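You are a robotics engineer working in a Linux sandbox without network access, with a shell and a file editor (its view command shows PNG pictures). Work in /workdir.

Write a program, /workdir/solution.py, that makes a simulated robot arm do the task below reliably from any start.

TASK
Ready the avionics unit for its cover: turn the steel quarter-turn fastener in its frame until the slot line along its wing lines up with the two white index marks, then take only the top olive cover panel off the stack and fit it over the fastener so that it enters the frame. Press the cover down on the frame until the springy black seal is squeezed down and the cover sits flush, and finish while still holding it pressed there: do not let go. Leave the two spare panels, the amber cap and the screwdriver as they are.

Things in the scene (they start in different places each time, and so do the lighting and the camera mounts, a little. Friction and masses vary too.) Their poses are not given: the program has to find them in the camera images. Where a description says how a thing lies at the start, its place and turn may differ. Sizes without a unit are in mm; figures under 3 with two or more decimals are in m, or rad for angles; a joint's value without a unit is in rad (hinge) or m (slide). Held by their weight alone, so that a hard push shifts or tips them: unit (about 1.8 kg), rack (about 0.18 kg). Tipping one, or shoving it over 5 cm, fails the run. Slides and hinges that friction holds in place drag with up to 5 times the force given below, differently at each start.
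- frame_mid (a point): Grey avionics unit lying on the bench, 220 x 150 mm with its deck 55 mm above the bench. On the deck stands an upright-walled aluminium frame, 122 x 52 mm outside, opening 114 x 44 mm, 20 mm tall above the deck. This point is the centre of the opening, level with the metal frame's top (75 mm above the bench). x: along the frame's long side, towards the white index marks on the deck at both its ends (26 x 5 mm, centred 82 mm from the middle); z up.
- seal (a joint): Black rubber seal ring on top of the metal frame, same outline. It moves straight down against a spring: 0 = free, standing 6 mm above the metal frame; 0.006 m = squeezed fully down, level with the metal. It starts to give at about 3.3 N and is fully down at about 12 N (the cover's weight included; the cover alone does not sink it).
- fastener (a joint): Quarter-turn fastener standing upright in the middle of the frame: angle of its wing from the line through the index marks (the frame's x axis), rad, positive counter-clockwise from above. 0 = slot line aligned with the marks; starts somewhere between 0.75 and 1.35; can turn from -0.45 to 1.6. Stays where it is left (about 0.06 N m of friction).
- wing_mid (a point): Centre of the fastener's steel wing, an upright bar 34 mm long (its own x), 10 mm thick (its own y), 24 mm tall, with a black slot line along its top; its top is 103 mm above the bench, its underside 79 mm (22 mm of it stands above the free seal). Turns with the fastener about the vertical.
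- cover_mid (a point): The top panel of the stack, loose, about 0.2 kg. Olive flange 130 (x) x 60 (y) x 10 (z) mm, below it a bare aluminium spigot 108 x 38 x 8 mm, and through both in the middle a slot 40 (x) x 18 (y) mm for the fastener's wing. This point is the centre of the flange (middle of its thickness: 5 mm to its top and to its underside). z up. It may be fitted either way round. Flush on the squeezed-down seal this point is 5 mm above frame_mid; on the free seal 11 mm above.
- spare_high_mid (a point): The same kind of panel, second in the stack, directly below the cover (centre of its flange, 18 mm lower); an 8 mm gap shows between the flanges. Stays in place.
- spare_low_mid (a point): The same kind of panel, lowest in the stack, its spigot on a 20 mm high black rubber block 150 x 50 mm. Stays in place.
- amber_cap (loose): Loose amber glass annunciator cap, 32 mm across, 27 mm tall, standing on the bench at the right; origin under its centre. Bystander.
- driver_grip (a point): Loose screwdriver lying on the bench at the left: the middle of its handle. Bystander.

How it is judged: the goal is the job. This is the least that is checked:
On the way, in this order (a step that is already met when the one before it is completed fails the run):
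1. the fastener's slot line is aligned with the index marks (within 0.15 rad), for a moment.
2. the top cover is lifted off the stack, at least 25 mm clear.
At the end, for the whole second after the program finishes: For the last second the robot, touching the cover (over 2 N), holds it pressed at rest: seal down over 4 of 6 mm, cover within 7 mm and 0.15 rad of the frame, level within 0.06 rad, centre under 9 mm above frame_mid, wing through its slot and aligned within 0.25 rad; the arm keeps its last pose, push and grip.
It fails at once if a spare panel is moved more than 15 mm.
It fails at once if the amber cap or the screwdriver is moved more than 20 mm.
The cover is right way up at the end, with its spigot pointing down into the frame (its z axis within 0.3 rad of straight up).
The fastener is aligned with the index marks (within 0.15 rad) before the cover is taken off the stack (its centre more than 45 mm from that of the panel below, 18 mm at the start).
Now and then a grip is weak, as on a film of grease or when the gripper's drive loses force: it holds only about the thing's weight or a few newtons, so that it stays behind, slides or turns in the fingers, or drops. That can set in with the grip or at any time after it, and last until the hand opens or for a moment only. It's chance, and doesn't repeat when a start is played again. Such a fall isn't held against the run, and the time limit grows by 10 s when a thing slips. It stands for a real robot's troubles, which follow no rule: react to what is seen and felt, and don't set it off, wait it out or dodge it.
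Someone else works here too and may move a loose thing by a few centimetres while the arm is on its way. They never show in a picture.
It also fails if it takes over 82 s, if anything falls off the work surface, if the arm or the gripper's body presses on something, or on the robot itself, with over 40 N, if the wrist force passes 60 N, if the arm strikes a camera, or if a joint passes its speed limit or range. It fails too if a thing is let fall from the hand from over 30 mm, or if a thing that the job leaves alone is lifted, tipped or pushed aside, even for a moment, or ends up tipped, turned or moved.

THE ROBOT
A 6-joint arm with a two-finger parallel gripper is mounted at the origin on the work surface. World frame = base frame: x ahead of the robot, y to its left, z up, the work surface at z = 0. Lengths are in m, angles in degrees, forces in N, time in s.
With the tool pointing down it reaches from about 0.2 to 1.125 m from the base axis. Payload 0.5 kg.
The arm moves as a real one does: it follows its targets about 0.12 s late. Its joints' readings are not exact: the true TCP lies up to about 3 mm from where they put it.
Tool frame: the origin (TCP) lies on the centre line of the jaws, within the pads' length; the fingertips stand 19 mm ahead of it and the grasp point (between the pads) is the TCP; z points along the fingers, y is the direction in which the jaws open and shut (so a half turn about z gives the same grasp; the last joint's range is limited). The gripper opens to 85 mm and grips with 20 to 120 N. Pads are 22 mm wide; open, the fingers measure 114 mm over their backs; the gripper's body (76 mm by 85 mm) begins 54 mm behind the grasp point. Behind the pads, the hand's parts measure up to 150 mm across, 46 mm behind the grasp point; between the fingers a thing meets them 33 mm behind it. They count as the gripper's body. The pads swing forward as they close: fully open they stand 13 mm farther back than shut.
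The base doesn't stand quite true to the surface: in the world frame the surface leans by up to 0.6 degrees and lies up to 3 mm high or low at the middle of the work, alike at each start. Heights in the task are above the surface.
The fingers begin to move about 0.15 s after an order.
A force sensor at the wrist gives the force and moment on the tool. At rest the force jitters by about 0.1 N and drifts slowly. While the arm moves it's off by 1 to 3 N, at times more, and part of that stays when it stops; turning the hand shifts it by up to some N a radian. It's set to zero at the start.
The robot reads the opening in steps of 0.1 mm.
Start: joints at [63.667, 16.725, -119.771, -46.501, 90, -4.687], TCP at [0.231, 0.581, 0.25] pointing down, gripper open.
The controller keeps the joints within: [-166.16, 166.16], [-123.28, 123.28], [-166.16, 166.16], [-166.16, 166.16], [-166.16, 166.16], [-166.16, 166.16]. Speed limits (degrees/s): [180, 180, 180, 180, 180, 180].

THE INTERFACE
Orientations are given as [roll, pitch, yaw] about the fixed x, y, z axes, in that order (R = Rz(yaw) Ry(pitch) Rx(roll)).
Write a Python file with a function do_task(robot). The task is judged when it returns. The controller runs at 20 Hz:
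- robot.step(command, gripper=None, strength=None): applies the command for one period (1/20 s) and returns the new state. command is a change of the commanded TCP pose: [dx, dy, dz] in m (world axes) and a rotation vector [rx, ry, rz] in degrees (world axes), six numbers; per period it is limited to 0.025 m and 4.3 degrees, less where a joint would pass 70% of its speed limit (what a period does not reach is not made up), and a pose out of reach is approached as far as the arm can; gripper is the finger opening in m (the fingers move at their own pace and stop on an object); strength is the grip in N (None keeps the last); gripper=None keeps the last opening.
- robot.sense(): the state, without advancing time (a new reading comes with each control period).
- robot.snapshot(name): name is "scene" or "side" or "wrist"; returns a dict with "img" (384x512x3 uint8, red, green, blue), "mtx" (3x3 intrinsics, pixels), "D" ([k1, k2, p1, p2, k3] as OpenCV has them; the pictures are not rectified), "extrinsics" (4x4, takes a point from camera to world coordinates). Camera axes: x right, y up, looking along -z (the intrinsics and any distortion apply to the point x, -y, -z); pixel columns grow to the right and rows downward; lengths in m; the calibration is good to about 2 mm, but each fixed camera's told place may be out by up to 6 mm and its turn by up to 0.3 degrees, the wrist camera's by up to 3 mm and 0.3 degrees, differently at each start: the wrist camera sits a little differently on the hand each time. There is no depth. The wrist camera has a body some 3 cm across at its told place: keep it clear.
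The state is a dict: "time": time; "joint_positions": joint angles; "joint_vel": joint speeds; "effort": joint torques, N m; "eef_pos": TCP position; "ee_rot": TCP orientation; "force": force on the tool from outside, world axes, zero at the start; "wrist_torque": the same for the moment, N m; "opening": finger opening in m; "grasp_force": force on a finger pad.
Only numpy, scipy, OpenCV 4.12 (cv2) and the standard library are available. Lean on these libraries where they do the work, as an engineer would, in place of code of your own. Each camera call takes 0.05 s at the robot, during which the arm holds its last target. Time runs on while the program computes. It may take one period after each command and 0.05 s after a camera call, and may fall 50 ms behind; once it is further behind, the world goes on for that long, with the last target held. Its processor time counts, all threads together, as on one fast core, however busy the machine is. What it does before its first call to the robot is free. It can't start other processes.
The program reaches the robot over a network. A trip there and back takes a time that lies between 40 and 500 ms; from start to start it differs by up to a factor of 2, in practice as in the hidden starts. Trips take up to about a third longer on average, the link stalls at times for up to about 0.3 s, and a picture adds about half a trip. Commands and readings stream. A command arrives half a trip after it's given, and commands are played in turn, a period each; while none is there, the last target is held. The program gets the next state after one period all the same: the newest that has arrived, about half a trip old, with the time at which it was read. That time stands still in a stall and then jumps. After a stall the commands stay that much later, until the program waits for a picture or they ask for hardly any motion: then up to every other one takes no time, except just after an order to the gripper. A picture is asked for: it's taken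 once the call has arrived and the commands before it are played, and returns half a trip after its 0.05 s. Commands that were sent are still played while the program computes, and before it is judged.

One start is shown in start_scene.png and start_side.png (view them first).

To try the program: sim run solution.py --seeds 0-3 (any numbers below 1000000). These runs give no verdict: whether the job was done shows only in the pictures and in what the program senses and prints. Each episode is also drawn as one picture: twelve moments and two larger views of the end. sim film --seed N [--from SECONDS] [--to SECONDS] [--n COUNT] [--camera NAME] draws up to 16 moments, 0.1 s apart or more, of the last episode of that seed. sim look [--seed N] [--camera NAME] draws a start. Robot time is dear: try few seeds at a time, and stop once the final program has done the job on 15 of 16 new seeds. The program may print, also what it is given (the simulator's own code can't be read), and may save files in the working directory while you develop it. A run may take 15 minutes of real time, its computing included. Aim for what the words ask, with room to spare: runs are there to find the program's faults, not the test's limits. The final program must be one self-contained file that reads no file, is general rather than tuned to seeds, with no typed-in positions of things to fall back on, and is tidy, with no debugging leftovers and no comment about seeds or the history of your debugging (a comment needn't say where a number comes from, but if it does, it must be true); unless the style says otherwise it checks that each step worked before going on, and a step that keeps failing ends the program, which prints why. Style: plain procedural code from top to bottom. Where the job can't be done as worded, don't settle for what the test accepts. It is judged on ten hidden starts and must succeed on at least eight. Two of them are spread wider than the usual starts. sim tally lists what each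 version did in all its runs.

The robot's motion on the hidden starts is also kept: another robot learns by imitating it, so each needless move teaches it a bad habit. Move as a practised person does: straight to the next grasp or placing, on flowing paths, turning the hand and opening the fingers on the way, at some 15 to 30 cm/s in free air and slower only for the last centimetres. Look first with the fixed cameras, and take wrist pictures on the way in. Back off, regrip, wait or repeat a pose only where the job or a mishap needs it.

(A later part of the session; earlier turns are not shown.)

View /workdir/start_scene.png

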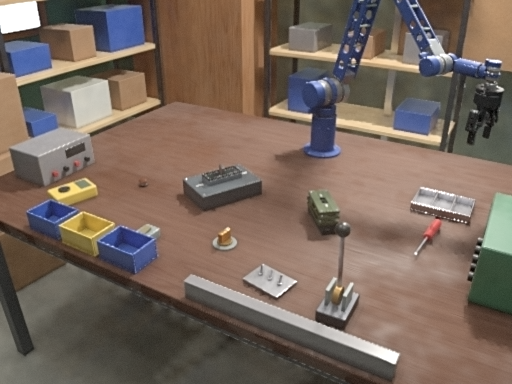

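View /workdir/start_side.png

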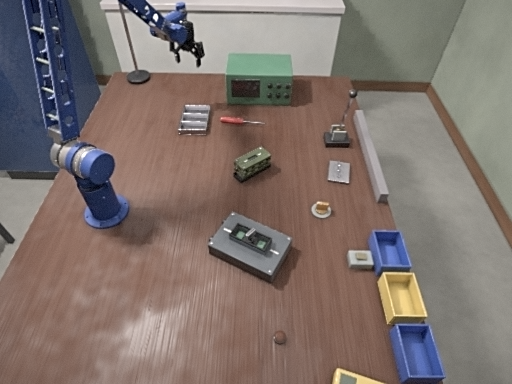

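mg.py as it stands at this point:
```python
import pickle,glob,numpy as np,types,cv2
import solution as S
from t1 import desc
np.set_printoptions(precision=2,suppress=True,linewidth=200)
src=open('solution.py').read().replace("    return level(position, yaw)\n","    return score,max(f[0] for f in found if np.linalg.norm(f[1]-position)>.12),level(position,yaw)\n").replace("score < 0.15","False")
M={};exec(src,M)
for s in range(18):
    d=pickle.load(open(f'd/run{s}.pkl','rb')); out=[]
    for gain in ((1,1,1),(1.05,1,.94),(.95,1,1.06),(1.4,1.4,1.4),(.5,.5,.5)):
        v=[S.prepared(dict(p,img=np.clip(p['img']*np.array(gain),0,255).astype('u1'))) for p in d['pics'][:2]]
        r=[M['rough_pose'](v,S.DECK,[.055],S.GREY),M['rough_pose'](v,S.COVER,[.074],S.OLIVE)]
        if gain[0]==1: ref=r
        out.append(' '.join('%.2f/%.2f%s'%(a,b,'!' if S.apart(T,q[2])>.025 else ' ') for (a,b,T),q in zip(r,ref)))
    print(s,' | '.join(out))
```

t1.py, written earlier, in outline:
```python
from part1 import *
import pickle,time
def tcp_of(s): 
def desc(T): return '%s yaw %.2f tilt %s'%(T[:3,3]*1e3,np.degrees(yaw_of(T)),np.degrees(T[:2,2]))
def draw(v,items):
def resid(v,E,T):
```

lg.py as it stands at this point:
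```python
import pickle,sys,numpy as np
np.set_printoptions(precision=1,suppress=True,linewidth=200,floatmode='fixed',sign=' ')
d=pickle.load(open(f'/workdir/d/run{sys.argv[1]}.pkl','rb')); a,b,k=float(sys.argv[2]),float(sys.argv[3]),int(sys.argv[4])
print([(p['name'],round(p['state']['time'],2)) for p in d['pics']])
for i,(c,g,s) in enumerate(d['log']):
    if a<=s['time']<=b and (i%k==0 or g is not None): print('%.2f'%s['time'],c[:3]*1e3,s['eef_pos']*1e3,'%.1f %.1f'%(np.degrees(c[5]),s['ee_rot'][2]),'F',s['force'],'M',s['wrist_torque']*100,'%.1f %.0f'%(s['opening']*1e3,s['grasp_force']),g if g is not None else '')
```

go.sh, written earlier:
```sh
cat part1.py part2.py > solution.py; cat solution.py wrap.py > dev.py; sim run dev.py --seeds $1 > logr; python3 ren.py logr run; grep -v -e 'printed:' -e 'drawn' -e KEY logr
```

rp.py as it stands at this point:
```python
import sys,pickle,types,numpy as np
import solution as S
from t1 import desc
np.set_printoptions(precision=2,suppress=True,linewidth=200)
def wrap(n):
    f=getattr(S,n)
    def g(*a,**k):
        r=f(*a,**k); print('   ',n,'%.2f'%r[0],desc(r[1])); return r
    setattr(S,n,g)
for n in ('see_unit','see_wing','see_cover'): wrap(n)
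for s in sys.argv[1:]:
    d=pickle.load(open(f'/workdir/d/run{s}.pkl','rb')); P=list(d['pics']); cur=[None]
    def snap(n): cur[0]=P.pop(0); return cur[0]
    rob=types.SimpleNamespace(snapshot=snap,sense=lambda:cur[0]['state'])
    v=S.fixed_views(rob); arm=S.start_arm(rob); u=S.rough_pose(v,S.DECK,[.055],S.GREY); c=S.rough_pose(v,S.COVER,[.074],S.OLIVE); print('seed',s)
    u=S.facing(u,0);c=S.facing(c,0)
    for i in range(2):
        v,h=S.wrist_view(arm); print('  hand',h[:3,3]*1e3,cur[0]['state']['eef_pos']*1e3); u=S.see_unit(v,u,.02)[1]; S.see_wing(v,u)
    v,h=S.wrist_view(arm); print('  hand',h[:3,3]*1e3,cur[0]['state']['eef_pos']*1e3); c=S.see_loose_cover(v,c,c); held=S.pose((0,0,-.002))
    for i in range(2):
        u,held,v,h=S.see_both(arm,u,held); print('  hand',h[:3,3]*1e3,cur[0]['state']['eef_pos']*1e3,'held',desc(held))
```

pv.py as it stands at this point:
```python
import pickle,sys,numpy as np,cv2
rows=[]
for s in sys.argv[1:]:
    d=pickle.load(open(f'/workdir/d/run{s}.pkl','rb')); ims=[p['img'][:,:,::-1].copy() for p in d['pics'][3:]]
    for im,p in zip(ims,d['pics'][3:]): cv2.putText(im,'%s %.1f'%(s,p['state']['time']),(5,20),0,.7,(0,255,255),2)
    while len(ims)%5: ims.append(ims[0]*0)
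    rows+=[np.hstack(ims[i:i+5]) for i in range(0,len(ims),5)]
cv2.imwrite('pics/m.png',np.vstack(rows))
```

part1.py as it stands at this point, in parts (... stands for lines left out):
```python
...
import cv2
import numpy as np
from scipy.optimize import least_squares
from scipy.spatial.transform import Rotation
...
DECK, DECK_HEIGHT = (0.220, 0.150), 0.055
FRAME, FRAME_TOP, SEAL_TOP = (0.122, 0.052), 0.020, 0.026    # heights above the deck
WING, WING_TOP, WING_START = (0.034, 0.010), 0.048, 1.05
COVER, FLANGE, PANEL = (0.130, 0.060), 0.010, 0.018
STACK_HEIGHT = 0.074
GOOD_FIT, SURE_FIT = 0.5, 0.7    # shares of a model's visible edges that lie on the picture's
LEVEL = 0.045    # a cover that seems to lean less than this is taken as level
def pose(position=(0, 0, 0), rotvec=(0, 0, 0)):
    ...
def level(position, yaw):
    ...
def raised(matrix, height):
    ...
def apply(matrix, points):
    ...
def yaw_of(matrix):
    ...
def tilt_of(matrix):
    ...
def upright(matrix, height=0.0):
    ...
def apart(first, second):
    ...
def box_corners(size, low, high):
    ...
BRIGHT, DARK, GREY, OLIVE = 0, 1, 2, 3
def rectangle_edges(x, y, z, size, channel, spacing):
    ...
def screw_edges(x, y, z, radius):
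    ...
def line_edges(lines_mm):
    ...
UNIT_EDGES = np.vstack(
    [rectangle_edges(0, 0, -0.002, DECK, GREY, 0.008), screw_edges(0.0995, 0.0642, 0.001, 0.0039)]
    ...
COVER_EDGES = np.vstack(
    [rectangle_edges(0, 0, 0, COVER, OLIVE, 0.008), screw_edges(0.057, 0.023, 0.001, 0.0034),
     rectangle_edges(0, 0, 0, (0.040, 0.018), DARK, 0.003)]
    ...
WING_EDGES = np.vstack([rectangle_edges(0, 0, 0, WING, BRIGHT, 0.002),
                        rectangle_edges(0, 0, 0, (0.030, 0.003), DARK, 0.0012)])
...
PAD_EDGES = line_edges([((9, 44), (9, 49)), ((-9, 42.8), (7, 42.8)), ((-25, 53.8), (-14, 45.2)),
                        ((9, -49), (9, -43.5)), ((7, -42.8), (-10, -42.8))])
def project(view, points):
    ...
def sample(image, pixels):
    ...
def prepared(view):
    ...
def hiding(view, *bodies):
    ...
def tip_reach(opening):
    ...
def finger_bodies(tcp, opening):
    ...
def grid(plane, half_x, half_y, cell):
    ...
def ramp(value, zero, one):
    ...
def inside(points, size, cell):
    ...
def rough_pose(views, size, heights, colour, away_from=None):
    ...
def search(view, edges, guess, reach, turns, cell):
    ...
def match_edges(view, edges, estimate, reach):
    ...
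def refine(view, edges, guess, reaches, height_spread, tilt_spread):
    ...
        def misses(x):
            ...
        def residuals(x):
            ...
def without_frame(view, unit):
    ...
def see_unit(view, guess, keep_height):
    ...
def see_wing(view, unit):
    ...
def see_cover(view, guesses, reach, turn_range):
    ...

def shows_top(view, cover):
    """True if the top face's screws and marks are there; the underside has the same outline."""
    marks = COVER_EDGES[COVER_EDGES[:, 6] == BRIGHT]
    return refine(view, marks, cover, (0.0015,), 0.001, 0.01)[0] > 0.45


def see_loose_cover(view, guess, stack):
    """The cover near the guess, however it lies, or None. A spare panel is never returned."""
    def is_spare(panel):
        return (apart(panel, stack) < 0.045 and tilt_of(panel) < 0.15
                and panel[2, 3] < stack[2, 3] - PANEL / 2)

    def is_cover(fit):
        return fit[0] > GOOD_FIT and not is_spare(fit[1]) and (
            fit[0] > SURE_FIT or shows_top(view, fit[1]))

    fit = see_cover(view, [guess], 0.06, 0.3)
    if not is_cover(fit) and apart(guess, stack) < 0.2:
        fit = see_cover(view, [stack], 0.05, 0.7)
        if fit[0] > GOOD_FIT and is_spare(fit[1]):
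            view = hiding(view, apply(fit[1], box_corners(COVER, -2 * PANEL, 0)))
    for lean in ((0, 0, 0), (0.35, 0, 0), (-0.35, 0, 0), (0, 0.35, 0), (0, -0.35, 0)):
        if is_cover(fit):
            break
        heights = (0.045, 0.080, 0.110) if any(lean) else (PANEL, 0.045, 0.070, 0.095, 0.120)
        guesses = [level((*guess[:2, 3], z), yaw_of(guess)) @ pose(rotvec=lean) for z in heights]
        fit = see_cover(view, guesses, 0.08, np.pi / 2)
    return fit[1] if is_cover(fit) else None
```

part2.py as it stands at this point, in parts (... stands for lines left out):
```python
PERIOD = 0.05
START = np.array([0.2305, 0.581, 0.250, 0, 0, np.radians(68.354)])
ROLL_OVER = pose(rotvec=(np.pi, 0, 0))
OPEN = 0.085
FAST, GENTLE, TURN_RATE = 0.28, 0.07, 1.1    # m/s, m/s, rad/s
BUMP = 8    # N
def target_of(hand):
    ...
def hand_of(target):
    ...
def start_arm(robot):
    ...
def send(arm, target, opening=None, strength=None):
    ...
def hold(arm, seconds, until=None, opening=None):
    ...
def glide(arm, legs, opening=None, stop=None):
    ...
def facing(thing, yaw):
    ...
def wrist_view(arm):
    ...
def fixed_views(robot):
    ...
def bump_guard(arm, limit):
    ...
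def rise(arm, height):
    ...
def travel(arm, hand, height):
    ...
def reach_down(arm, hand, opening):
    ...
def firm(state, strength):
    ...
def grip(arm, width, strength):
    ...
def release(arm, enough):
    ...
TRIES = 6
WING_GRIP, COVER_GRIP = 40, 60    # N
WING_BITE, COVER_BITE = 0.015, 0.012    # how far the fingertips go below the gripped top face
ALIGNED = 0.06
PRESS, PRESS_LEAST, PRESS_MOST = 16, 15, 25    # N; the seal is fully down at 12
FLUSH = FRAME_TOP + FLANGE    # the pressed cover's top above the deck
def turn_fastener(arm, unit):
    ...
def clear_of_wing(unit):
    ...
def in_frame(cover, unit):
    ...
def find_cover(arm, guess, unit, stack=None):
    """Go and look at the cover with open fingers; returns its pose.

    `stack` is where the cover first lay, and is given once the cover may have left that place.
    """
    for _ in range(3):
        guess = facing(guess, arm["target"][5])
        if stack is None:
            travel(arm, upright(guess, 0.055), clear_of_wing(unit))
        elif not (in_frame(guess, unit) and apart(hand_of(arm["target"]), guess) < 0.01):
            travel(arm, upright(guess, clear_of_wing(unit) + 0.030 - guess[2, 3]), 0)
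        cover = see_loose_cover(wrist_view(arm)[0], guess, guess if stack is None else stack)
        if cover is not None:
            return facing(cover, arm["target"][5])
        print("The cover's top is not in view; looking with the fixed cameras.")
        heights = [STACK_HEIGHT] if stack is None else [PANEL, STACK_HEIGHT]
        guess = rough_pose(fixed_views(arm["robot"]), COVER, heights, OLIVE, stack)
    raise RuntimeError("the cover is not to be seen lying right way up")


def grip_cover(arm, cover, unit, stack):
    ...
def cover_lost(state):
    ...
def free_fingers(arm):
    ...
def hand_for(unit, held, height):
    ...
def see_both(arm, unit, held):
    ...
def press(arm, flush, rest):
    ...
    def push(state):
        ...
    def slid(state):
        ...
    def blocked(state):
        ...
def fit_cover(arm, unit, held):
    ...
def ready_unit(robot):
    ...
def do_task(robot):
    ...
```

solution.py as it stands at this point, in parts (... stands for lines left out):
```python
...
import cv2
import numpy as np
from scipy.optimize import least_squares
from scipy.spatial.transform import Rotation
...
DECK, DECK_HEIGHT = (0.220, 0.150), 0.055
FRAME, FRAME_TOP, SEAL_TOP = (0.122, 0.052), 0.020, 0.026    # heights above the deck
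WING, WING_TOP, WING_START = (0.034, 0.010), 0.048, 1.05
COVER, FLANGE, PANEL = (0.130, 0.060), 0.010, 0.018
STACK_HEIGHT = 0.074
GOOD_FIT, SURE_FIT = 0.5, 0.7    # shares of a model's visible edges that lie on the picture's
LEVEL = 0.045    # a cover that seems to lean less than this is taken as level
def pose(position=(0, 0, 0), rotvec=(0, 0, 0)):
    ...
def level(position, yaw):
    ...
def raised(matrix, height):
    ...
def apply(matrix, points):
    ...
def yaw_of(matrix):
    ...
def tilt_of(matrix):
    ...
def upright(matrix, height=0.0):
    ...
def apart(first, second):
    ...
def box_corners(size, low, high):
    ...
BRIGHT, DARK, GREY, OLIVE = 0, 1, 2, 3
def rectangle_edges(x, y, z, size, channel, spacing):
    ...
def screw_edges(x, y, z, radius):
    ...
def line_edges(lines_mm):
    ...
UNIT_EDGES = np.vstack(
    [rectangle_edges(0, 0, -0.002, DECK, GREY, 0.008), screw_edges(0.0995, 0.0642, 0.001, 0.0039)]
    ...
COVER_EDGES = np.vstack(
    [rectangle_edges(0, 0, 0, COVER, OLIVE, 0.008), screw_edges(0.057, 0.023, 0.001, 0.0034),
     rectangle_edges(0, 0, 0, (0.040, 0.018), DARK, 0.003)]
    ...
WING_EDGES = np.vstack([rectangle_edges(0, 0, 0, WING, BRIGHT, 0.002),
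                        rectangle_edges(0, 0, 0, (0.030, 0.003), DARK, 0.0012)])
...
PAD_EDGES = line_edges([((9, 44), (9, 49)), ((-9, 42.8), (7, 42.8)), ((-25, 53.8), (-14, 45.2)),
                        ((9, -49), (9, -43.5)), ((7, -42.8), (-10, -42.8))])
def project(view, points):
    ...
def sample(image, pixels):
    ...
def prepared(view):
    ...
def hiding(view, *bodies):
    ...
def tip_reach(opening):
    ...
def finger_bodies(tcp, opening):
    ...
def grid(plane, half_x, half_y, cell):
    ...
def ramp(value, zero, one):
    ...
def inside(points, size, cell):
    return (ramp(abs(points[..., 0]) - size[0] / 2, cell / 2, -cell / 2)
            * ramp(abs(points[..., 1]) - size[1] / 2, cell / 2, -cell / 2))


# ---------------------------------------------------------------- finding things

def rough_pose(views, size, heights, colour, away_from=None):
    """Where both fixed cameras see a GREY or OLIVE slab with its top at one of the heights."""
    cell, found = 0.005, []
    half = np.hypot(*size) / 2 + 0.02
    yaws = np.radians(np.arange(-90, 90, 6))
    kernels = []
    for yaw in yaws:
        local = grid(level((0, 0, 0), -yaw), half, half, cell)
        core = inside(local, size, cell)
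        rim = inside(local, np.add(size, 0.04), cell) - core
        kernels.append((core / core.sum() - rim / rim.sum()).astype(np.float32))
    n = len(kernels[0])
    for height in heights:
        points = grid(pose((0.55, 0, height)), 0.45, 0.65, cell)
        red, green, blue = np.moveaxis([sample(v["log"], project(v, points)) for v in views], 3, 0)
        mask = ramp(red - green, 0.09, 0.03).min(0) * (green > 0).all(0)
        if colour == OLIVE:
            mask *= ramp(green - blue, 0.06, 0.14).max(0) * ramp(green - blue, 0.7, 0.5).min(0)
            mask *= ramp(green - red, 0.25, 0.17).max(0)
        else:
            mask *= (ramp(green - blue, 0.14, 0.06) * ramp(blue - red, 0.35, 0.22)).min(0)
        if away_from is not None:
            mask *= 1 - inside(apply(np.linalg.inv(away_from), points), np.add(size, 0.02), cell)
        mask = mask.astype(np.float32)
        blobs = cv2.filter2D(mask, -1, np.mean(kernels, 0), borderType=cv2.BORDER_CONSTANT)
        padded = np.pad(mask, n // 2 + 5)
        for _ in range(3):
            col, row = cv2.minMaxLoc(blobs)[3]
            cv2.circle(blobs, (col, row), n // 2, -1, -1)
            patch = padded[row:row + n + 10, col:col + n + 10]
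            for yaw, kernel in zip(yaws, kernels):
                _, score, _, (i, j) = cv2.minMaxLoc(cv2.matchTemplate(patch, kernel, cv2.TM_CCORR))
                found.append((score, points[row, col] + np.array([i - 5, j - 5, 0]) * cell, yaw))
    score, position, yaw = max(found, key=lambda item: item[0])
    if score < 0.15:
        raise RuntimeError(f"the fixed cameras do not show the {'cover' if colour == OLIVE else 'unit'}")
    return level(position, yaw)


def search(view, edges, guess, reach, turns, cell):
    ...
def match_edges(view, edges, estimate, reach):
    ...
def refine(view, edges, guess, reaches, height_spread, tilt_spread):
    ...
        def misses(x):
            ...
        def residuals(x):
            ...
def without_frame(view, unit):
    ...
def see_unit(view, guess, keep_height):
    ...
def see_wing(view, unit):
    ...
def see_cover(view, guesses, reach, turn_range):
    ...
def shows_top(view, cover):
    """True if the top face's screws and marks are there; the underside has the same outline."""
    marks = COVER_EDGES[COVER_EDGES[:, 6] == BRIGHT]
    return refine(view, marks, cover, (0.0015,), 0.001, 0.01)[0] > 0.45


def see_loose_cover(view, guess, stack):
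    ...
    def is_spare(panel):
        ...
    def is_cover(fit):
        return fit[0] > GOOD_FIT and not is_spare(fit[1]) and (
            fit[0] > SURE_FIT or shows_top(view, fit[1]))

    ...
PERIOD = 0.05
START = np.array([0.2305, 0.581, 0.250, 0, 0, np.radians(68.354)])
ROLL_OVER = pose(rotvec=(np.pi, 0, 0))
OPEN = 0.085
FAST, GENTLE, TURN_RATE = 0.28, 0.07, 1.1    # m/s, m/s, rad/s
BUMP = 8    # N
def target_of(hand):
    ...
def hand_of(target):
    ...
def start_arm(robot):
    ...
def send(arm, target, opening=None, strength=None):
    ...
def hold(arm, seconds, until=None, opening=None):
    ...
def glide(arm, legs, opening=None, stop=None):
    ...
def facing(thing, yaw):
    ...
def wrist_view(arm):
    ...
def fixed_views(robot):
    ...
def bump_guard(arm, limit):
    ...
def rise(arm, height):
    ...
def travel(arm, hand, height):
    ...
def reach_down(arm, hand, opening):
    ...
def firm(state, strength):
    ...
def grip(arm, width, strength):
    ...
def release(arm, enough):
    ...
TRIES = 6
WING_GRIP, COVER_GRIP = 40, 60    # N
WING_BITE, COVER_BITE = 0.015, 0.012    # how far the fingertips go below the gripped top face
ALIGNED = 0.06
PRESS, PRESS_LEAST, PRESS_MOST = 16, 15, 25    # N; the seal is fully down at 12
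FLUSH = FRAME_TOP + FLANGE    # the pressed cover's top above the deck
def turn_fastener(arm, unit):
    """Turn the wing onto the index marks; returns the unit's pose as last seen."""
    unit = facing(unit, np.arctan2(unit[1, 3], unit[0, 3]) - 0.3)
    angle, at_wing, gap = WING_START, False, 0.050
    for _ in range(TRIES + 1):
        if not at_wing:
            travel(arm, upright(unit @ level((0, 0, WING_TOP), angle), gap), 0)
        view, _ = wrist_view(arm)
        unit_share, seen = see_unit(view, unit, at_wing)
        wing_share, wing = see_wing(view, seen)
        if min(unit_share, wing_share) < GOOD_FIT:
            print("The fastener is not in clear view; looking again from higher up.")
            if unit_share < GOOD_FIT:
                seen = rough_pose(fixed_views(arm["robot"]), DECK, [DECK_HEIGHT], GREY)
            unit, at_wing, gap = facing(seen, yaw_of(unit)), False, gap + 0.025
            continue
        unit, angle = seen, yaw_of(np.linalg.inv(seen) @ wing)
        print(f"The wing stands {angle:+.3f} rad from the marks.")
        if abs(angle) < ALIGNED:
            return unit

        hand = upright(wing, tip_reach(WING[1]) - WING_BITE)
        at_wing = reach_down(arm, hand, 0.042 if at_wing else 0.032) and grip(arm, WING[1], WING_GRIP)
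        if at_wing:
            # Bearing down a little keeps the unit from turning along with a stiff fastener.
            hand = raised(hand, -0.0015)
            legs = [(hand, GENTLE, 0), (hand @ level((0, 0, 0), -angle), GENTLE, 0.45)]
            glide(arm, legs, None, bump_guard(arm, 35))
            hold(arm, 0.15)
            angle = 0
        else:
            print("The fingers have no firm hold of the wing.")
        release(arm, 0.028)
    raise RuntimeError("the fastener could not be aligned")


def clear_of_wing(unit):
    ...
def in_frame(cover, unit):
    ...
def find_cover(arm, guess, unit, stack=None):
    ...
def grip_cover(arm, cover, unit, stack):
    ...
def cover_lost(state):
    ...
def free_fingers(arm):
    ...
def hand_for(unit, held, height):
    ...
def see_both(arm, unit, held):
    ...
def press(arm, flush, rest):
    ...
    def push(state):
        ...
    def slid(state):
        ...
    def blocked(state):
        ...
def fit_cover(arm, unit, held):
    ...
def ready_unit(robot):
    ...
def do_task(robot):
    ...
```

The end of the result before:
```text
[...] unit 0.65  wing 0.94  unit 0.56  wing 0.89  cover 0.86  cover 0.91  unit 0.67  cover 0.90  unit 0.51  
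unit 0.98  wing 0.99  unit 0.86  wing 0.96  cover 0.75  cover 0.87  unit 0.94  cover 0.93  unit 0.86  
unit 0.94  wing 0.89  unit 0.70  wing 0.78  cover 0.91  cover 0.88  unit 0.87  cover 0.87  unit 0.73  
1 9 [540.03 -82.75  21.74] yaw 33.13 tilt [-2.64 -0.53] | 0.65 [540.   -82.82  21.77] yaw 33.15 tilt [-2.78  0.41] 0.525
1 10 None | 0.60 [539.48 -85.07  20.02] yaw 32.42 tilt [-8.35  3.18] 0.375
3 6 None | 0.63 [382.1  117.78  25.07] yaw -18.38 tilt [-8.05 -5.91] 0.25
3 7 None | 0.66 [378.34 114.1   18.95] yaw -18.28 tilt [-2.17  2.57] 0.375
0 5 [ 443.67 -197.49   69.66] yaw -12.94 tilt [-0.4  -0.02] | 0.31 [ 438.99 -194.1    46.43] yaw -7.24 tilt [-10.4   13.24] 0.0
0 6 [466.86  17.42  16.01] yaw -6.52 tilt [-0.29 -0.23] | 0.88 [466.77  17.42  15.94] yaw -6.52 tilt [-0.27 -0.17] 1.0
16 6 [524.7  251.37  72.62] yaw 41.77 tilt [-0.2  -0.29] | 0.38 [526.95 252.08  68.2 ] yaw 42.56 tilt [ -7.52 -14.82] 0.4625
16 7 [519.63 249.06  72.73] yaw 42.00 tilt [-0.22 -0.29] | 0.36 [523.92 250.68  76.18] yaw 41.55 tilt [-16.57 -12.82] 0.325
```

```bash
cd /workdir; sed -i 's/S.see_unit(v,u,.02)/S.see_unit(v,u,i>0)/' rp.py; cat > t3.py <<'E'
import pickle,numpy as np,cv2
import solution as S
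np.set_printoptions(precision=2,suppress=True,linewidth=200,floatmode='fixed',sign=' ')
src=open('solution.py').read().replace("    return level(position, yaw)\n","    return (score,position,yaw),max((f for f in found if np.linalg.norm(f[1]-position)>.12),key=lambda f:f[0])\n")
M={};exec(src,M)
for s in range(18):
    d=pickle.load(open(f'd/run{s}.pkl','rb')); v=[S.prepared(p) for p in d['pics'][:2]]; out=[]
    for k,(sc,p,y) in enumerate(list(M['rough_pose'](v,S.COVER,[.074],S.OLIVE))+[M['rough_pose'](v,S.DECK,[.055],S.GREY)[0]]):
        g=S.grid(S.level(p,y),.055,.022,.004) if k<2 else S.grid(S.level(p,y),.1,.065,.004); c=[]
        for w in v:
            r,gg,b=np.median(S.sample(w['log'],S.project(w,g)).reshape(-1,3),0); c+=[gg-r,gg-b,gg]
        out.append('%.2f %s %s'%(sc,p[:2],np.array(c)) if k<2 else str(np.array(c)[[0,1,3,4]]))
    print(s,' | '.join(out))
E
python3 t3.py;  python3 rp.py 8 10 11 12 13 14 15 17 | grep see_ | awk '{printf "%s %s  ",substr($1,5),$2} NR%9==0{print ""}'
```

```text
0 0.86 [ 0.44 -0.20] [ 0.01  0.09  5.14  0.01  0.20  5.07] | 0.34 [ 0.88 -0.48] [ 0.11 -0.46  4.54 -0.06  0.46  5.37] | [ 0.01 -0.01  0.02 -0.00]
1 0.75 [ 0.45  0.30] [ 0.01  0.13  4.88  0.02  0.18  5.03] | 0.41 [ 0.89 -0.47] [ 0.17 -0.44  4.66 -0.05  0.44  5.28] | [ 0.03 -0.01  0.02  0.03]
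2 0.62 [ 0.64 -0.09] [-0.01  0.07  5.25 -0.00  0.21  5.09] | 0.05 [ 0.76 -0.04] [-0.16  0.09  4.92 -0.09  0.16  4.43] | [-0.02  0.00  0.02  0.01]
3 0.79 [ 0.40  0.21] [ 0.03  0.14  4.98  0.03  0.23  5.02] | 0.04 [ 0.54 -0.26] [ 0.01 -0.00  4.45 -0.03  0.08  4.72] | [ 0.02 -0.01  0.01  0.03]
4 0.76 [ 0.62 -0.20] [ 0.01  0.16  4.99  0.00  0.17  5.03] | 0.03 [ 0.98 -0.37] [-0.03  0.03  4.86  0.14 -0.45  4.21] | [ 0.00 -0.01 -0.01  0.02]
5 0.86 [ 0.63  0.19] [ 0.02  0.12  5.11  0.05  0.24  5.15] | 0.05 [ 0.87 -0.15] [-0.04 -0.20  4.69 -0.13  0.04  4.98] | [ 0.01 -0.01  0.03  0.00]
6 0.82 [ 0.65 -0.07] [ 0.03  0.18  4.95  0.01  0.20  5.01] | 0.05 [ 0.60  0.61] [ 0.12  0.16  4.24 -0.12  0.08  5.00] | [ 0.02 -0.02 -0.01  0.02]
7 0.82 [ 0.55  0.13] [ 0.01  0.16  5.03  0.04  0.26  5.04] | 0.18 [ 0.96 -0.35] [-0.04  0.15  5.21 -0.01 -0.15  4.95] | [ 0.03 -0.01  0.00  0.01]
8 0.65 [ 0.58 -0.17] [ 0.02  0.16  5.06 -0.02  0.08  5.37] | 0.35 [ 0.89 -0.47] [ 0.09 -0.41  4.67 -0.06  0.32  5.08] | [-0.00 -0.01  0.02  0.02]
9 0.83 [ 0.48  0.24] [ 0.00  0.10  5.22  0.05  0.23  5.17] | 0.04 [ 0.90 -0.15] [ 0.12 -0.31  4.60 -0.18 -0.10  4.89] | [-0.01  0.00 -0.01  0.01]
10 0.78 [ 0.65 -0.15] [ 0.02  0.15  4.93  0.03  0.22  5.03] | 0.59 [ 0.89 -0.47] [ 0.14 -0.41  4.63 -0.04  0.47  5.30] | [ 0.01 -0.01  0.01 -0.00]
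11 0.79 [ 0.53 -0.27] [ 0.02  0.17  5.06 -0.02  0.12  5.15] | 0.38 [ 0.89 -0.48] [ 0.06 -0.43  4.73 -0.05  0.32  4.98] | [ 0.01 -0.01 -0.00  0.02]
12 0.71 [ 0.43  0.34] [ 0.03  0.17  4.91  0.04  0.24  4.99] | 0.55 [ 0.89 -0.47] [ 0.20 -0.43  4.81 -0.05  0.30  5.31] | [ 0.03 -0.02 -0.03  0.05]
13 0.83 [ 0.53  0.18] [-0.00  0.07  5.21  0.04  0.22  5.12] | 0.14 [ 0.91 -0.45] [ 0.17 -0.42  4.41 -0.03  0.22  5.16] | [ 0.00 -0.01  0.03  0.01]
14 0.67 [ 0.45  0.12] [ 0.01  0.17  5.00  0.00  0.19  5.05] | 0.26 [ 0.89 -0.48] [ 0.15 -0.37  4.94 -0.09  0.41  5.36] | [-0.00 -0.01 -0.01  0.02]
15 0.53 [ 0.54 -0.26] [ 0.04  0.17  5.11 -0.02  0.18  5.16] | 0.49 [ 0.89 -0.48] [ 0.18 -0.43  4.98 -0.03  0.36  5.40] | [ 0.03 -0.02  0.03 -0.01]
16 0.71 [ 0.53  0.24] [ 0.04  0.19  4.94  0.05  0.21  5.05] | 0.48 [ 0.89 -0.48] [ 0.02 -0.48  4.71 -0.04  0.34  5.31] | [ 0.03 -0.02 -0.01  0.02]
17 0.67 [ 0.58 -0.24] [ 0.02  0.12  4.94  0.04  0.23  5.05] | 0.08 [ 0.88 -0.18] [ 0.05 -0.38  4.55 -0.07  0.07  5.02] | [-0.00 -0.01  0.03  0.02]
unit 0.95  wing 0.97  unit 0.85  wing 0.96  cover 0.88  cover 0.96  unit 0.94  cover 0.98  unit 0.83  
unit 0.94  wing 0.96  unit 0.82  wing 0.68  cover 0.91  cover 0.79  unit 0.92  cover 0.91  unit 0.74  
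unit 0.93  wing 1.00  unit 0.83  wing 0.95  cover 0.86  cover 0.90  unit 0.93  cover 0.95  unit 0.83  
unit 0.97  wing 0.98  unit 0.84  wing 0.94  cover 0.89  cover 0.89  unit 0.94  cover 0.93  unit 0.87  
unit 0.74  wing 0.99  unit 0.80  wing 0.84  cover 0.91  cover 0.86  unit 0.90  cover 0.89  unit 0.79  
unit 0.98  wing 0.99  unit 0.83  wing 0.98  cover 0.86  cover 0.89  unit 0.94  cover 0.91  unit 0.83  
unit 0.98  wing 0.99  unit 0.88  wing 0.93  cover 0.75  cover 0.88  unit 0.92  cover 0.93  unit 0.86  
unit 0.95  wing 0.91  unit 0.86  wing 0.88  cover 0.91  cover 0.88  unit 0.92  cover 0.87  unit 0.89
```

```bash
cd /workdir; python3 - <<'E'
s=open('part1.py').read()
s=s.replace("""            mask *= ramp(green - blue, 0.06, 0.14).max(0) * ramp(green - blue, 0.7, 0.5).min(0)
            mask *= ramp(green - red, 0.25, 0.17).max(0)
""","""            # Glare can bleach the olive in one view, but it never makes it blue, yellow or green.
            mask *= ramp(green - blue, 0.06, 0.14).max(0)
            mask *= (ramp(green - blue, -0.15, -0.05) * ramp(green - blue, 0.55, 0.40)
                     * ramp(green - red, 0.22, 0.14)).min(0)
""")
s=s.replace("""    return refine(view, marks, cover, (0.0015,), 0.001, 0.01)[0] > 0.45
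""","""    points = marks[:, None, :3] + marks[:, None, 3:6] * np.array([[-0.0015], [0.0015]])
    inner, outer = sample(view["channels"], project(view, apply(cover, points)))[..., BRIGHT].T
    return np.mean(inner - outer > 0.05) > 0.25
""")
s=s.replace("""not is_spare(fit[1]) and (
            fit[0] > SURE_FIT or shows_top(view, fit[1]))""","""not is_spare(fit[1]) and shows_top(view, fit[1])""")
open('part1.py','w').write(s)
E
cat part1.py part2.py > solution.py; python3 mg.py;  python3 - <<'E'
import pickle,types,numpy as np,time
from t1 import desc
M={};exec(open('solution.py').read().replace("    return np.mean(inner - outer > 0.05) > 0.25","    print('  top %.2f'%np.mean(inner - outer > 0.05),end='');return np.mean(inner - outer > 0.05) > 0.25"),M); S=types.SimpleNamespace(**M)
for s in range(18):
    idx={1:(9,10),3:(6,7),0:(6,),16:(6,7)}.get(s,())
    d=pickle.load(open(f'/workdir/d/run{s}.pkl','rb')); cur=[None]; P=[d['pics'][2]]+[d['pics'][i] for i in (6 if s==4 else 5,*idx)]
    def snap(n): cur[0]=P.pop(0); return cur[0]
    arm=S.start_arm(types.SimpleNamespace(snapshot=snap,sense=lambda:cur[0]['state']))
    v,h=S.wrist_view(arm); g=S.upright(h,-.055); st=S.see_loose_cover(v,g,g); print(' ',s)
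    for i in idx:
        v,h=S.wrist_view(arm); c=S.see_loose_cover(v,h,st)
        print(' ',s,i,None if c is None else desc(c))
E
```

```text
0 0.90/0.41  0.86/0.04  | 0.63/0.20  0.61/0.22  | 0.76/0.52  0.79/0.25  | 0.90/0.44  0.84/0.25  | 0.89/0.42  0.87/0.08 
1 0.70/0.28  0.75/0.12  | 0.50/0.16  0.54/0.34  | 0.83/0.43  0.67/0.25  | 0.70/0.33  0.74/0.27  | 0.72/0.29  0.75/0.14 
2 0.86/0.22  0.62/0.05  | 0.33/0.04  0.27/0.20  | 0.71/0.34  0.73/0.15  | 0.79/0.25  0.62/0.13  | 0.86/0.24  0.64/0.06 
3 0.72/0.22  0.79/0.04  | 0.44/0.09  0.63/0.37  | 0.68/0.29  0.84/0.05  | 0.67/0.23  0.79/0.12  | 0.73/0.22  0.81/0.01 
4 0.81/0.31  0.76/0.01  | 0.26/0.08  0.53/0.10  | 0.77/0.43  0.58/0.08  | 0.80/0.31  0.75/0.09  | 0.83/0.32  0.77/0.02 
5 0.90/0.25  0.86/0.03  | 0.59/0.08  0.82/0.25  | 0.86/0.40  0.70/0.08  | 0.90/0.26  0.84/0.26  | 0.90/0.24  0.85/0.05 
6 0.86/0.25  0.82/0.05  | 0.32/0.07  0.62/0.11  | 0.78/0.52  0.79/0.23  | 0.87/0.26  0.82/0.13  | 0.87/0.26  0.83/0.06 
7 0.78/0.27  0.82/0.04  | 0.49/0.12  0.67/0.15  | 0.87/0.36  0.88/0.16  | 0.78/0.29  0.81/0.27  | 0.80/0.28  0.83/0.05 
8 0.77/0.24  0.65/0.10  | 0.37/0.09  0.33/0.24  | 0.87/0.35  0.40/0.25  | 0.77/0.25  0.63/0.22  | 0.78/0.24  0.65/0.11 
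9 0.70/0.26  0.83/0.01  | 0.35/0.12  0.58/0.18  | 0.81/0.34  0.77/0.04  | 0.69/0.29  0.81/0.17  | 0.71/0.27  0.83/0.01 
10 0.86/0.28  0.78/0.17  | 0.50/0.13  0.64/0.17  | 0.90/0.39  0.78/0.24  | 0.85/0.31  0.78/0.31  | 0.87/0.29  0.79/0.21 
11 0.86/0.32  0.79/0.12  | 0.40/0.11  0.51/0.25  | 0.61/0.44  0.47/0.22  | 0.83/0.33  0.78/0.18  | 0.84/0.33  0.78/0.15 
12 0.58/0.22  0.71/0.16  | 0.27/0.08  0.56/0.12  | 0.82/0.29  0.82/0.26  | 0.57/0.22  0.70/0.20  | 0.61/0.23  0.72/0.17 
13 0.77/0.28  0.83/0.04  | 0.46/0.08  0.57/0.28  | 0.83/0.37  0.73/0.13  | 0.77/0.29  0.81/0.17  | 0.78/0.29  0.84/0.04 
14 0.68/0.24  0.67/0.11  | 0.35/0.06  0.46/0.13  | 0.84/0.29  0.78/0.19  | 0.68/0.24  0.66/0.18  | 0.70/0.25  0.69/0.13 
15 0.82/0.24  0.53/0.11  | 0.61/0.12  0.38/0.19  | 0.85/0.32  0.57/0.19  | 0.82/0.26  0.53/0.24  | 0.83/0.25  0.54/0.12 
16 0.55/0.20  0.71/0.10  | 0.34/0.06  0.64/0.16  | 0.72/0.27  0.70/0.21  | 0.56/0.20  0.71/0.20  | 0.58/0.21  0.71/0.12 
17 0.80/0.22  0.67/0.03  | 0.56/0.08  0.51/0.26  | 0.89/0.32  0.79/0.11  | 0.79/0.22  0.67/0.09  | 0.81/0.23  0.69/0.03 
  top 1.00  top 1.00  top 1.00  0
  top 1.00  top 1.00  0 6 [466.86  17.42  16.01] yaw -6.52 tilt [-0.29 -0.23]
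  top 0.68  top 0.68  top 0.68  1
  top 0.16  top 0.17  top 0.10  top 0.07  top 0.20  1 9 None
  top 0.09  top 0.09  top 0.05  top 0.10  top 0.10  1 10 None
  top 1.00  top 1.00  top 1.00  2
  top 1.00  top 1.00  top 1.00  3
  top 0.10  top 0.10  top 0.03  top 0.09  top 0.09  3 6 None
  top 0.14  top 0.14  top 0.15  top 0.15  3 7 None
  4
  top 1.00  top 1.00  top 1.00  5
  top 1.00  top 1.00  top 1.00  6
  top 1.00  top 1.00  top 1.00  7
  top 1.00  top 1.00  top 1.00  8
  top 1.00  top 1.00  top 1.00  9
  10
  top 0.34  top 0.34  11
  top 1.00  top 1.00  top 1.00  12
  top 1.00  top 1.00  top 1.00  13
  top 1.00  top 1.00  top 1.00  14
  15
  top 1.00  top 1.00  top 1.00  16
  top 1.00  top 1.00  16 6 [524.7  251.37  72.62] yaw 41.77 tilt [-0.2  -0.29]
  top 1.00  top 1.00  16 7 [519.63 249.06  72.73] yaw 42.00 tilt [-0.22 -0.29]
  17
```

```bash
cd /workdir; python3 - <<'E'
s=open('part1.py').read()
s=s.replace('''    """The cover near the guess, however it lies, or None. A spare panel is never returned."""''','''    """The cover, right way up near the guess, or None. Spares left at `stack` are passed over."""''')
s=s.replace("return (apart(panel, stack) < 0.045 and tilt","return (stack is not None and apart(panel, stack) < 0.045 and tilt")
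s=s.replace("if not is_cover(fit) and apart(guess, stack) < 0.2:","if stack is not None and apart(guess, stack) < 0.2 and not is_cover(fit):")
s=s.replace("> 0.05) > 0.25","> 0.05) > 0.3")
open('part1.py','w').write(s)
s=open('part2.py').read()
s=s.replace("guess, guess if stack is None else stack)","guess, stack)")
open('part2.py','w').write(s)
E
sed -i "s/^FAULTS=.*/FAULTS={'515974':('press',.098),'520259':('drop',34),'501675':('drop',6),'534732':('press',.085)}/; s/g=0.0597/g=0.05992/" wrap.py; sh go.sh 6-8;  sh go.sh 2; python3 lg.py 2 16 30 3 | cut -c1-150
```

```text
seed 6: ran (17.92 s, 0.71 s of it while the program computed)
  peaks (forces smoothed over 0.04 s; joint_speed as a share of its limit): {'wrist_N': 10.72, 'joint_speed': 0.32}
    The wing stands +0.808 rad from the marks.
    The wing stands +0.006 rad from the marks.
    INJECT drop 13.25 [0.57020331 0.0611064  0.16978607]
    The cover slipped out of the fingers.
    Stopped: the cover lies too close to the spares or the unit to be gripped.
seed 7: ran (26.48 s, 0.78 s of it while the program computed)
  peaks (forces smoothed over 0.04 s; joint_speed as a share of its limit): {'wrist_N': 20.45, 'joint_speed': 0.32}
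    The wing stands +0.841 rad from the marks.
    The wing stands +0.015 rad from the marks.
    INJECT drop 13.8167 [0.55423233 0.12667219 0.07365564]
    The cover slipped out of the fingers.
    Holding the cover with 19.8 N: -1.1 mm from flush, 0.5 mm off centre, wing at +0.015 rad.
seed 8: ran (24.16 s, 0.72 s of it while the program computed)
  peaks (forces smoothed over 0.04 s; joint_speed as a share of its limit): {'wrist_N': 18.42, 'joint_speed': 0.31}; upsets: ['unit was moved 16 mm at 3.4 s']
    The wing stands +0.833 rad from the marks.
    The wing stands +0.008 rad from the marks.
    The cover slipped out of the fingers.
    Holding the cover with 19.0 N: -1.1 mm from flush, 0.3 mm off centre, wing at +0.005 rad.
3 run
seed 2: ran (26.86 s, 0.8 s of it while the program computed)
  peaks (forces smoothed over 0.04 s; joint_speed as a share of its limit): {'wrist_N': 20.62, 'joint_speed': 0.33}; upsets: ['unit was moved 19 mm at 3.5 s']
    The wing stands +1.033 rad from the marks.
    The wing stands +0.016 rad from the marks.
    INJECT weak 16.5083
    The cover is not held pressed flush; taking a new grip.
    Holding the cover with 19.4 N: -0.7 mm from flush, 1.9 mm off centre, wing at +0.014 rad.
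1 run
[('side', 0.25), ('scene', 0.61), ('wrist', 0.96), ('wrist', 4.23), ('wrist', 8.12), ('wrist', 10.48), ('wrist', 14.87), ('wrist', 19.63), ('wrist', 2
16.07 [ 619.0  190.5  102.1] [ 618.9  191.0  117.5] -23.4 -23.4 F [-0.5  0.0 -2.1] M [ 0.2 -0.6 -2.0] 58.3 66 
16.22 [ 619.0  190.5   95.7] [ 618.9  191.0  110.5] -23.4 -23.4 F [-0.9 -0.8 -1.9] M [ 0.2 -0.2  0.2] 58.3 66 
16.37 [ 619.0  190.5   92.4] [ 618.9  191.0  103.9] -23.4 -23.4 F [-0.7 -0.6 -1.5] M [ 0.3 -0.0 -0.7] 58.3 66 
16.51 [ 619.0  190.5   90.6] [ 618.8  191.0   97.7] -23.4 -23.4 F [-0.5 -1.1 -1.8] M [ 0.5 -0.2 -1.6] 58.3 66 
16.57 [ 619.0  190.5   90.0] [ 618.7  191.0   95.5] -23.4 -23.4 F [-0.9 -1.0 -1.9] M [-0.1 -0.0 -1.3] 58.3 66 0.05992
16.66 [ 619.0  190.5   88.8] [ 618.7  191.0   93.1] -23.4 -23.4 F [-0.7 -0.5 -2.6] M [-0.8 -0.1 -1.6] 58.3 66 
16.79 [ 619.0  190.5   87.0] [ 619.0  191.0   91.9] -23.4 -23.4 F [-2.8 -1.0  1.3] M [-8.6 34.6 -1.9] 58.3 66 
16.98 [ 619.0  190.5   85.4] [ 619.3  191.0   90.4] -23.4 -23.4 F [-3.4 -1.3  2.7] M [-19.1  51.6  -2.6] 59.9 3 
17.10 [ 619.0  190.5   84.9] [ 619.4  191.0   89.5] -23.4 -23.4 F [-3.1 -0.6  3.8] M [-15.1  45.2  -0.3] 59.9 3 
17.27 [ 619.0  190.5   84.5] [ 619.4  191.0   88.1] -23.4 -23.3 F [-3.9 -1.0  5.9] M [-17.8  60.4   0.8] 59.9 3 
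17.42 [ 619.0  190.5   84.0] [ 619.7  190.9   86.9] -23.4 -23.4 F [-2.7 -2.0  5.7] M [-34.9  33.6   0.6] 59.9 3 
17.56 [ 619.0  190.5   83.6] [ 619.8  190.9   86.3] -23.4 -23.4 F [-2.6 -2.3  6.0] M [-39.4  35.8   1.2] 59.9 3 
17.73 [ 619.0  190.5   83.1] [ 619.9  190.9   85.9] -23.4 -23.4 F [-2.8 -2.7  5.9] M [-43.0  36.6   0.3] 59.9 3 
17.85 [ 619.0  190.5   82.7] [ 619.9  190.8   85.6] -23.4 -23.4 F [-2.9 -2.7  6.3] M [-47.0  35.9   0.1] 59.9 3 
18.02 [ 619.0  190.5   82.2] [ 620.0  190.8   85.1] -23.4 -23.4 F [-2.9 -3.2  6.5] M [-49.2  36.5   0.4] 59.9 4 
18.16 [ 619.0  190.5   81.8] [ 620.1  190.8   84.7] -23.4 -23.4 F [-2.5 -3.0  6.5] M [-52.3  37.4   0.3] 59.9 4 
18.32 [ 619.0  190.5   81.3] [ 620.1  190.8   84.3] -23.4 -23.4 F [-2.7 -2.9  6.9] M [-55.5  38.1  -0.1] 59.9 4 
18.47 [ 619.0  190.5   80.9] [ 620.2  190.8   83.9] -23.4 -23.4 F [-2.9 -2.9  7.1] M [-57.7  39.0   0.0] 59.9 4 
18.62 [ 619.0  190.5   80.4] [ 620.2  190.7   83.5] -23.4 -23.4 F [-3.2 -3.2  6.7] M [-60.2  39.5   0.8] 59.9 4 
18.77 [ 619.0  190.5   80.0] [ 620.3  190.7   83.1] -23.4 -23.4 F [-2.9 -3.0  6.8] M [-63.1  40.4   0.1] 59.9 4 
18.92 [ 619.0  190.5   79.5] [ 620.3  190.7   82.7] -23.4 -23.4 F [-3.1 -3.3  6.9] M [-65.5  41.8  -0.1] 59.9 4 
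18.97 [ 619.0  190.5   79.1] [ 620.3  190.7   82.5] -23.4 -23.4 F [-3.0 -3.2  6.8] M [-65.7  42.2  -0.0] 59.9 4 
19.77 [ 619.0  190.5   78.8] [ 620.5  190.7   80.9] -23.4 -23.4 F [-3.3 -3.9  7.3] M [-74.9  45.4  -0.5] 59.9 4 0.085
19.93 [ 619.0  190.5   78.8] [ 620.5  190.6   80.9] -23.4 -23.4 F [-3.4 -3.9  7.1] M [-75.1  45.6   0.1] 59.9 4 
20.07 [ 619.0  190.5   78.8] [ 620.5  190.6   80.9] -23.4 -23.4 F [-3.4 -3.9  7.2] M [-75.5  45.3   0.3] 59.9 4 
20.65 [ 619.0  190.5   79.0] [ 618.9  190.9   78.6] -23.4 -23.4 F [-0.9 -0.4 -0.2] M [-0.1 -0.0 -0.3] 85.0 0 0.078
20.78 [ 618.9  190.9   83.3] [ 618.9  190.8   78.6] -23.4 -23.4 F [-0.8 -0.3 -0.2] M [-0.1 -0.8 -1.2] 85.0 0 
20.94 [ 618.8  191.4   89.6] [ 619.0  190.3   78.5] -23.5 -23.4 F [-0.9 -0.7  0.0] M [-0.2 -0.6 -0.5] 85.0 0 
21.11 [ 618.8  191.5   90.4] [ 617.3  189.9   77.5] -23.5 -23.4 F [-1.2 -0.2 -0.4] M [-0.8  1.1 -0.5] 78.0 0 
21.25 [ 618.8  191.5   90.4] [ 616.9  189.8   83.1] -23.5 -23.5 F [-1.7  0.4 -0.3] M [ 0.9 -0.9 -1.1] 78.0 0 0.074
21.28 [ 618.8  191.5   90.4] [ 617.0  189.8   84.6] -23.5 -23.5 F [-0.9  0.5  0.1] M [ 0.8 -1.5 -0.4] 78.0 0 0.071
21.34 [ 618.8  191.5   90.4] [ 617.2  189.9   86.6] -23.5 -23.5 F [-0.9 -0.3  0.3] M [-0.4 -1.4 -1.1] 78.0 0 0.06799999999999999
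21.40 [ 618.8  191.5   90.4] [ 617.4  189.9   87.8] -23.5 -23.5 F [-0.9 -0.6 -0.5] M [ 0.8 -0.2 -1.1] 78.0 0 0.06499999999999999
21.44 [ 618.8  191.5   90.4] [ 617.4  189.9   88.3] -23.5 -23.5 F [-0.9 -0.7 -0.1] M [-0.4 -0.2 -1.9] 78.0 0 0.061999999999999986
21.49 [ 618.8  191.5   90.4] [ 617.5  189.9   88.8] -23.5 -23.5 F [-0.7 -0.7 -0.1] M [-0.1  0.2 -0.9] 78.0 0 0.05899999999999998
21.55 [ 618.8  191.5   90.4] [ 617.6  190.0   89.2] -23.5 -23.6 F [-0.8 -0.4 -0.1] M [ 0.7 -0.7 -1.3] 78.0 0 0.05599999999999998
21.59 [ 618.8  191.5   90.4] [ 617.7  190.0   89.4] -23.5 -23.6 F [-1.0 -0.7 -0.1] M [ 0.9 -0.6 -0.7] 75.6 0 0.05299999999999998
21.65 [ 618.8  191.5   90.4] [ 617.7  190.0   89.7] -23.5 -23.6 F [-1.0 -0.6  0.1] M [ 0.3 -0.2 -1.1] 71.5 0 0.0
21.70 [ 618.8  191.5   90.4] [ 617.7  190.0   89.8] -23.5 -23.6 F [-0.9 -0.6  0.3] M [ 0.1 -1.1  0.0] 68.5 0 
21.85 [ 618.8  191.5   90.4] [ 618.4  190.6   90.4] -23.5 -23.6 F [-1.9 -0.7  1.5] M [  8.8  29.5   1.3] 59.6 13 
22.01 [ 618.8  191.5   90.4] [ 618.4  190.6   90.7] -23.5 -23.6 F [-2.4 -0.7  1.5] M [  4.9  30.1   0.2] 58.3 66 
22.16 [ 618.8  191.4   90.4] [ 618.5  190.6   90.7] -23.5 -23.6 F [-2.8 -2.3  1.5] M [-21.0  30.9  -0.8] 58.3 66 
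22.30 [ 618.8  191.4   90.4] [ 619.0  191.1   91.1] -23.6 -23.6 F [-1.9 -2.0  1.1] M [-28.7  22.4  -0.4] 58.3 66 
22.45 [ 618.8  191.4   90.0] [ 619.1  191.3   91.2] -23.6 -23.6 F [-1.6 -2.3  0.9] M [-28.8  15.6   0.7] 58.3 66 
22.61 [ 618.8  191.4   88.5] [ 619.1  191.3   91.1] -23.6 -23.6 F [-1.5 -2.7  0.8] M [-30.1  11.8   2.6] 58.3 66 
22.74 [ 618.8  191.4   86.8] [ 619.1  191.4   91.2] -23.6 -23.6 F [-0.9 -2.4  0.6] M [-23.7   1.1  -0.3] 58.3 66 
22.91 [ 618.8  191.4   85.1] [ 619.1  191.5   91.2] -23.6 -23.6 F [-1.2 -1.9 -0.5] M [-15.4   5.7  -0.2] 58.3 65 
23.05 [ 618.8  191.4   83.5] [ 619.8  192.1   91.7] -23.6 -23.6 F [-1.1 -0.5 -1.8] M [ 1.3 -2.2 -0.9] 58.3 65 
23.20 [ 618.8  191.4   83.1] [ 620.0  192.2   89.5] -23.6 -23.6 F [-3.8 -1.3  3.8] M [-23.3  68.7  -2.3] 58.3 66 
23.36 [ 618.8  191.4   82.6] [ 620.0  192.2   86.9] -23.6 -23.6 F [-5.9 -0.9  7.4] M [-29.4 105.2  -2.1] 58.3 66 
23.51 [ 618.8  191.4   82.2] [ 620.0  192.2   86.2] -23.6 -23.6 F [-7.2 -1.8  8.7] M [-32.9 125.1  -2.7] 58.3 66 
23.63 [ 618.8  191.4   81.7] [ 620.1  192.2   86.0] -23.6 -23.6 F [-7.1 -1.7  8.9] M [-33.8 123.9  -2.6] 58.3 66 
23.78 [ 618.8  191.4   81.3] [ 620.2  192.2   85.8] -23.6 -23.6 F [-7.0 -1.7  9.5] M [-36.3 124.2  -1.7] 58.3 66 
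23.94 [ 618.8  191.4   80.8] [ 620.2  192.2   85.4] -23.6 -23.6 F [-7.8 -2.1 10.0] M [-39.4 137.0  -2.1] 58.3 66 
24.10 [ 618.8  191.4   80.4] [ 620.5  192.3   85.1] -23.6 -23.6 F [-7.5 -1.4 11.7] M [-37.5 141.8  -1.7] 58.3 67 
24.24 [ 618.8  191.4   79.9] [ 620.7  192.3   85.2] -23.6 -23.6 F [-7.2 -1.2 12.5] M [-39.7 139.4  -1.6] 58.3 67 
24.40 [ 618.8  191.4   79.5] [ 620.9  192.3   85.1] -23.6 -23.6 F [-7.7 -1.8 14.0] M [-48.4 149.0  -0.7] 58.3 67 
24.54 [ 618.8  191.4   79.0] [ 621.1  192.4   85.2] -23.6 -23.6 F [-7.9 -1.6 15.4] M [-49.2 156.7  -1.5] 58.3 67 
24.71 [ 618.8  191.4   78.7] [ 621.4  192.4   85.2] -23.6 -23.6 F [-8.4 -1.8 16.8] M [-52.9 165.4  -0.9] 58.3 67 
24.85 [ 618.8  191.4   78.7] [ 621.6  192.4   85.2] -23.6 -23.6 F [-8.6 -1.6 18.2] M [-56.5 172.7  -2.0] 58.3 67
```

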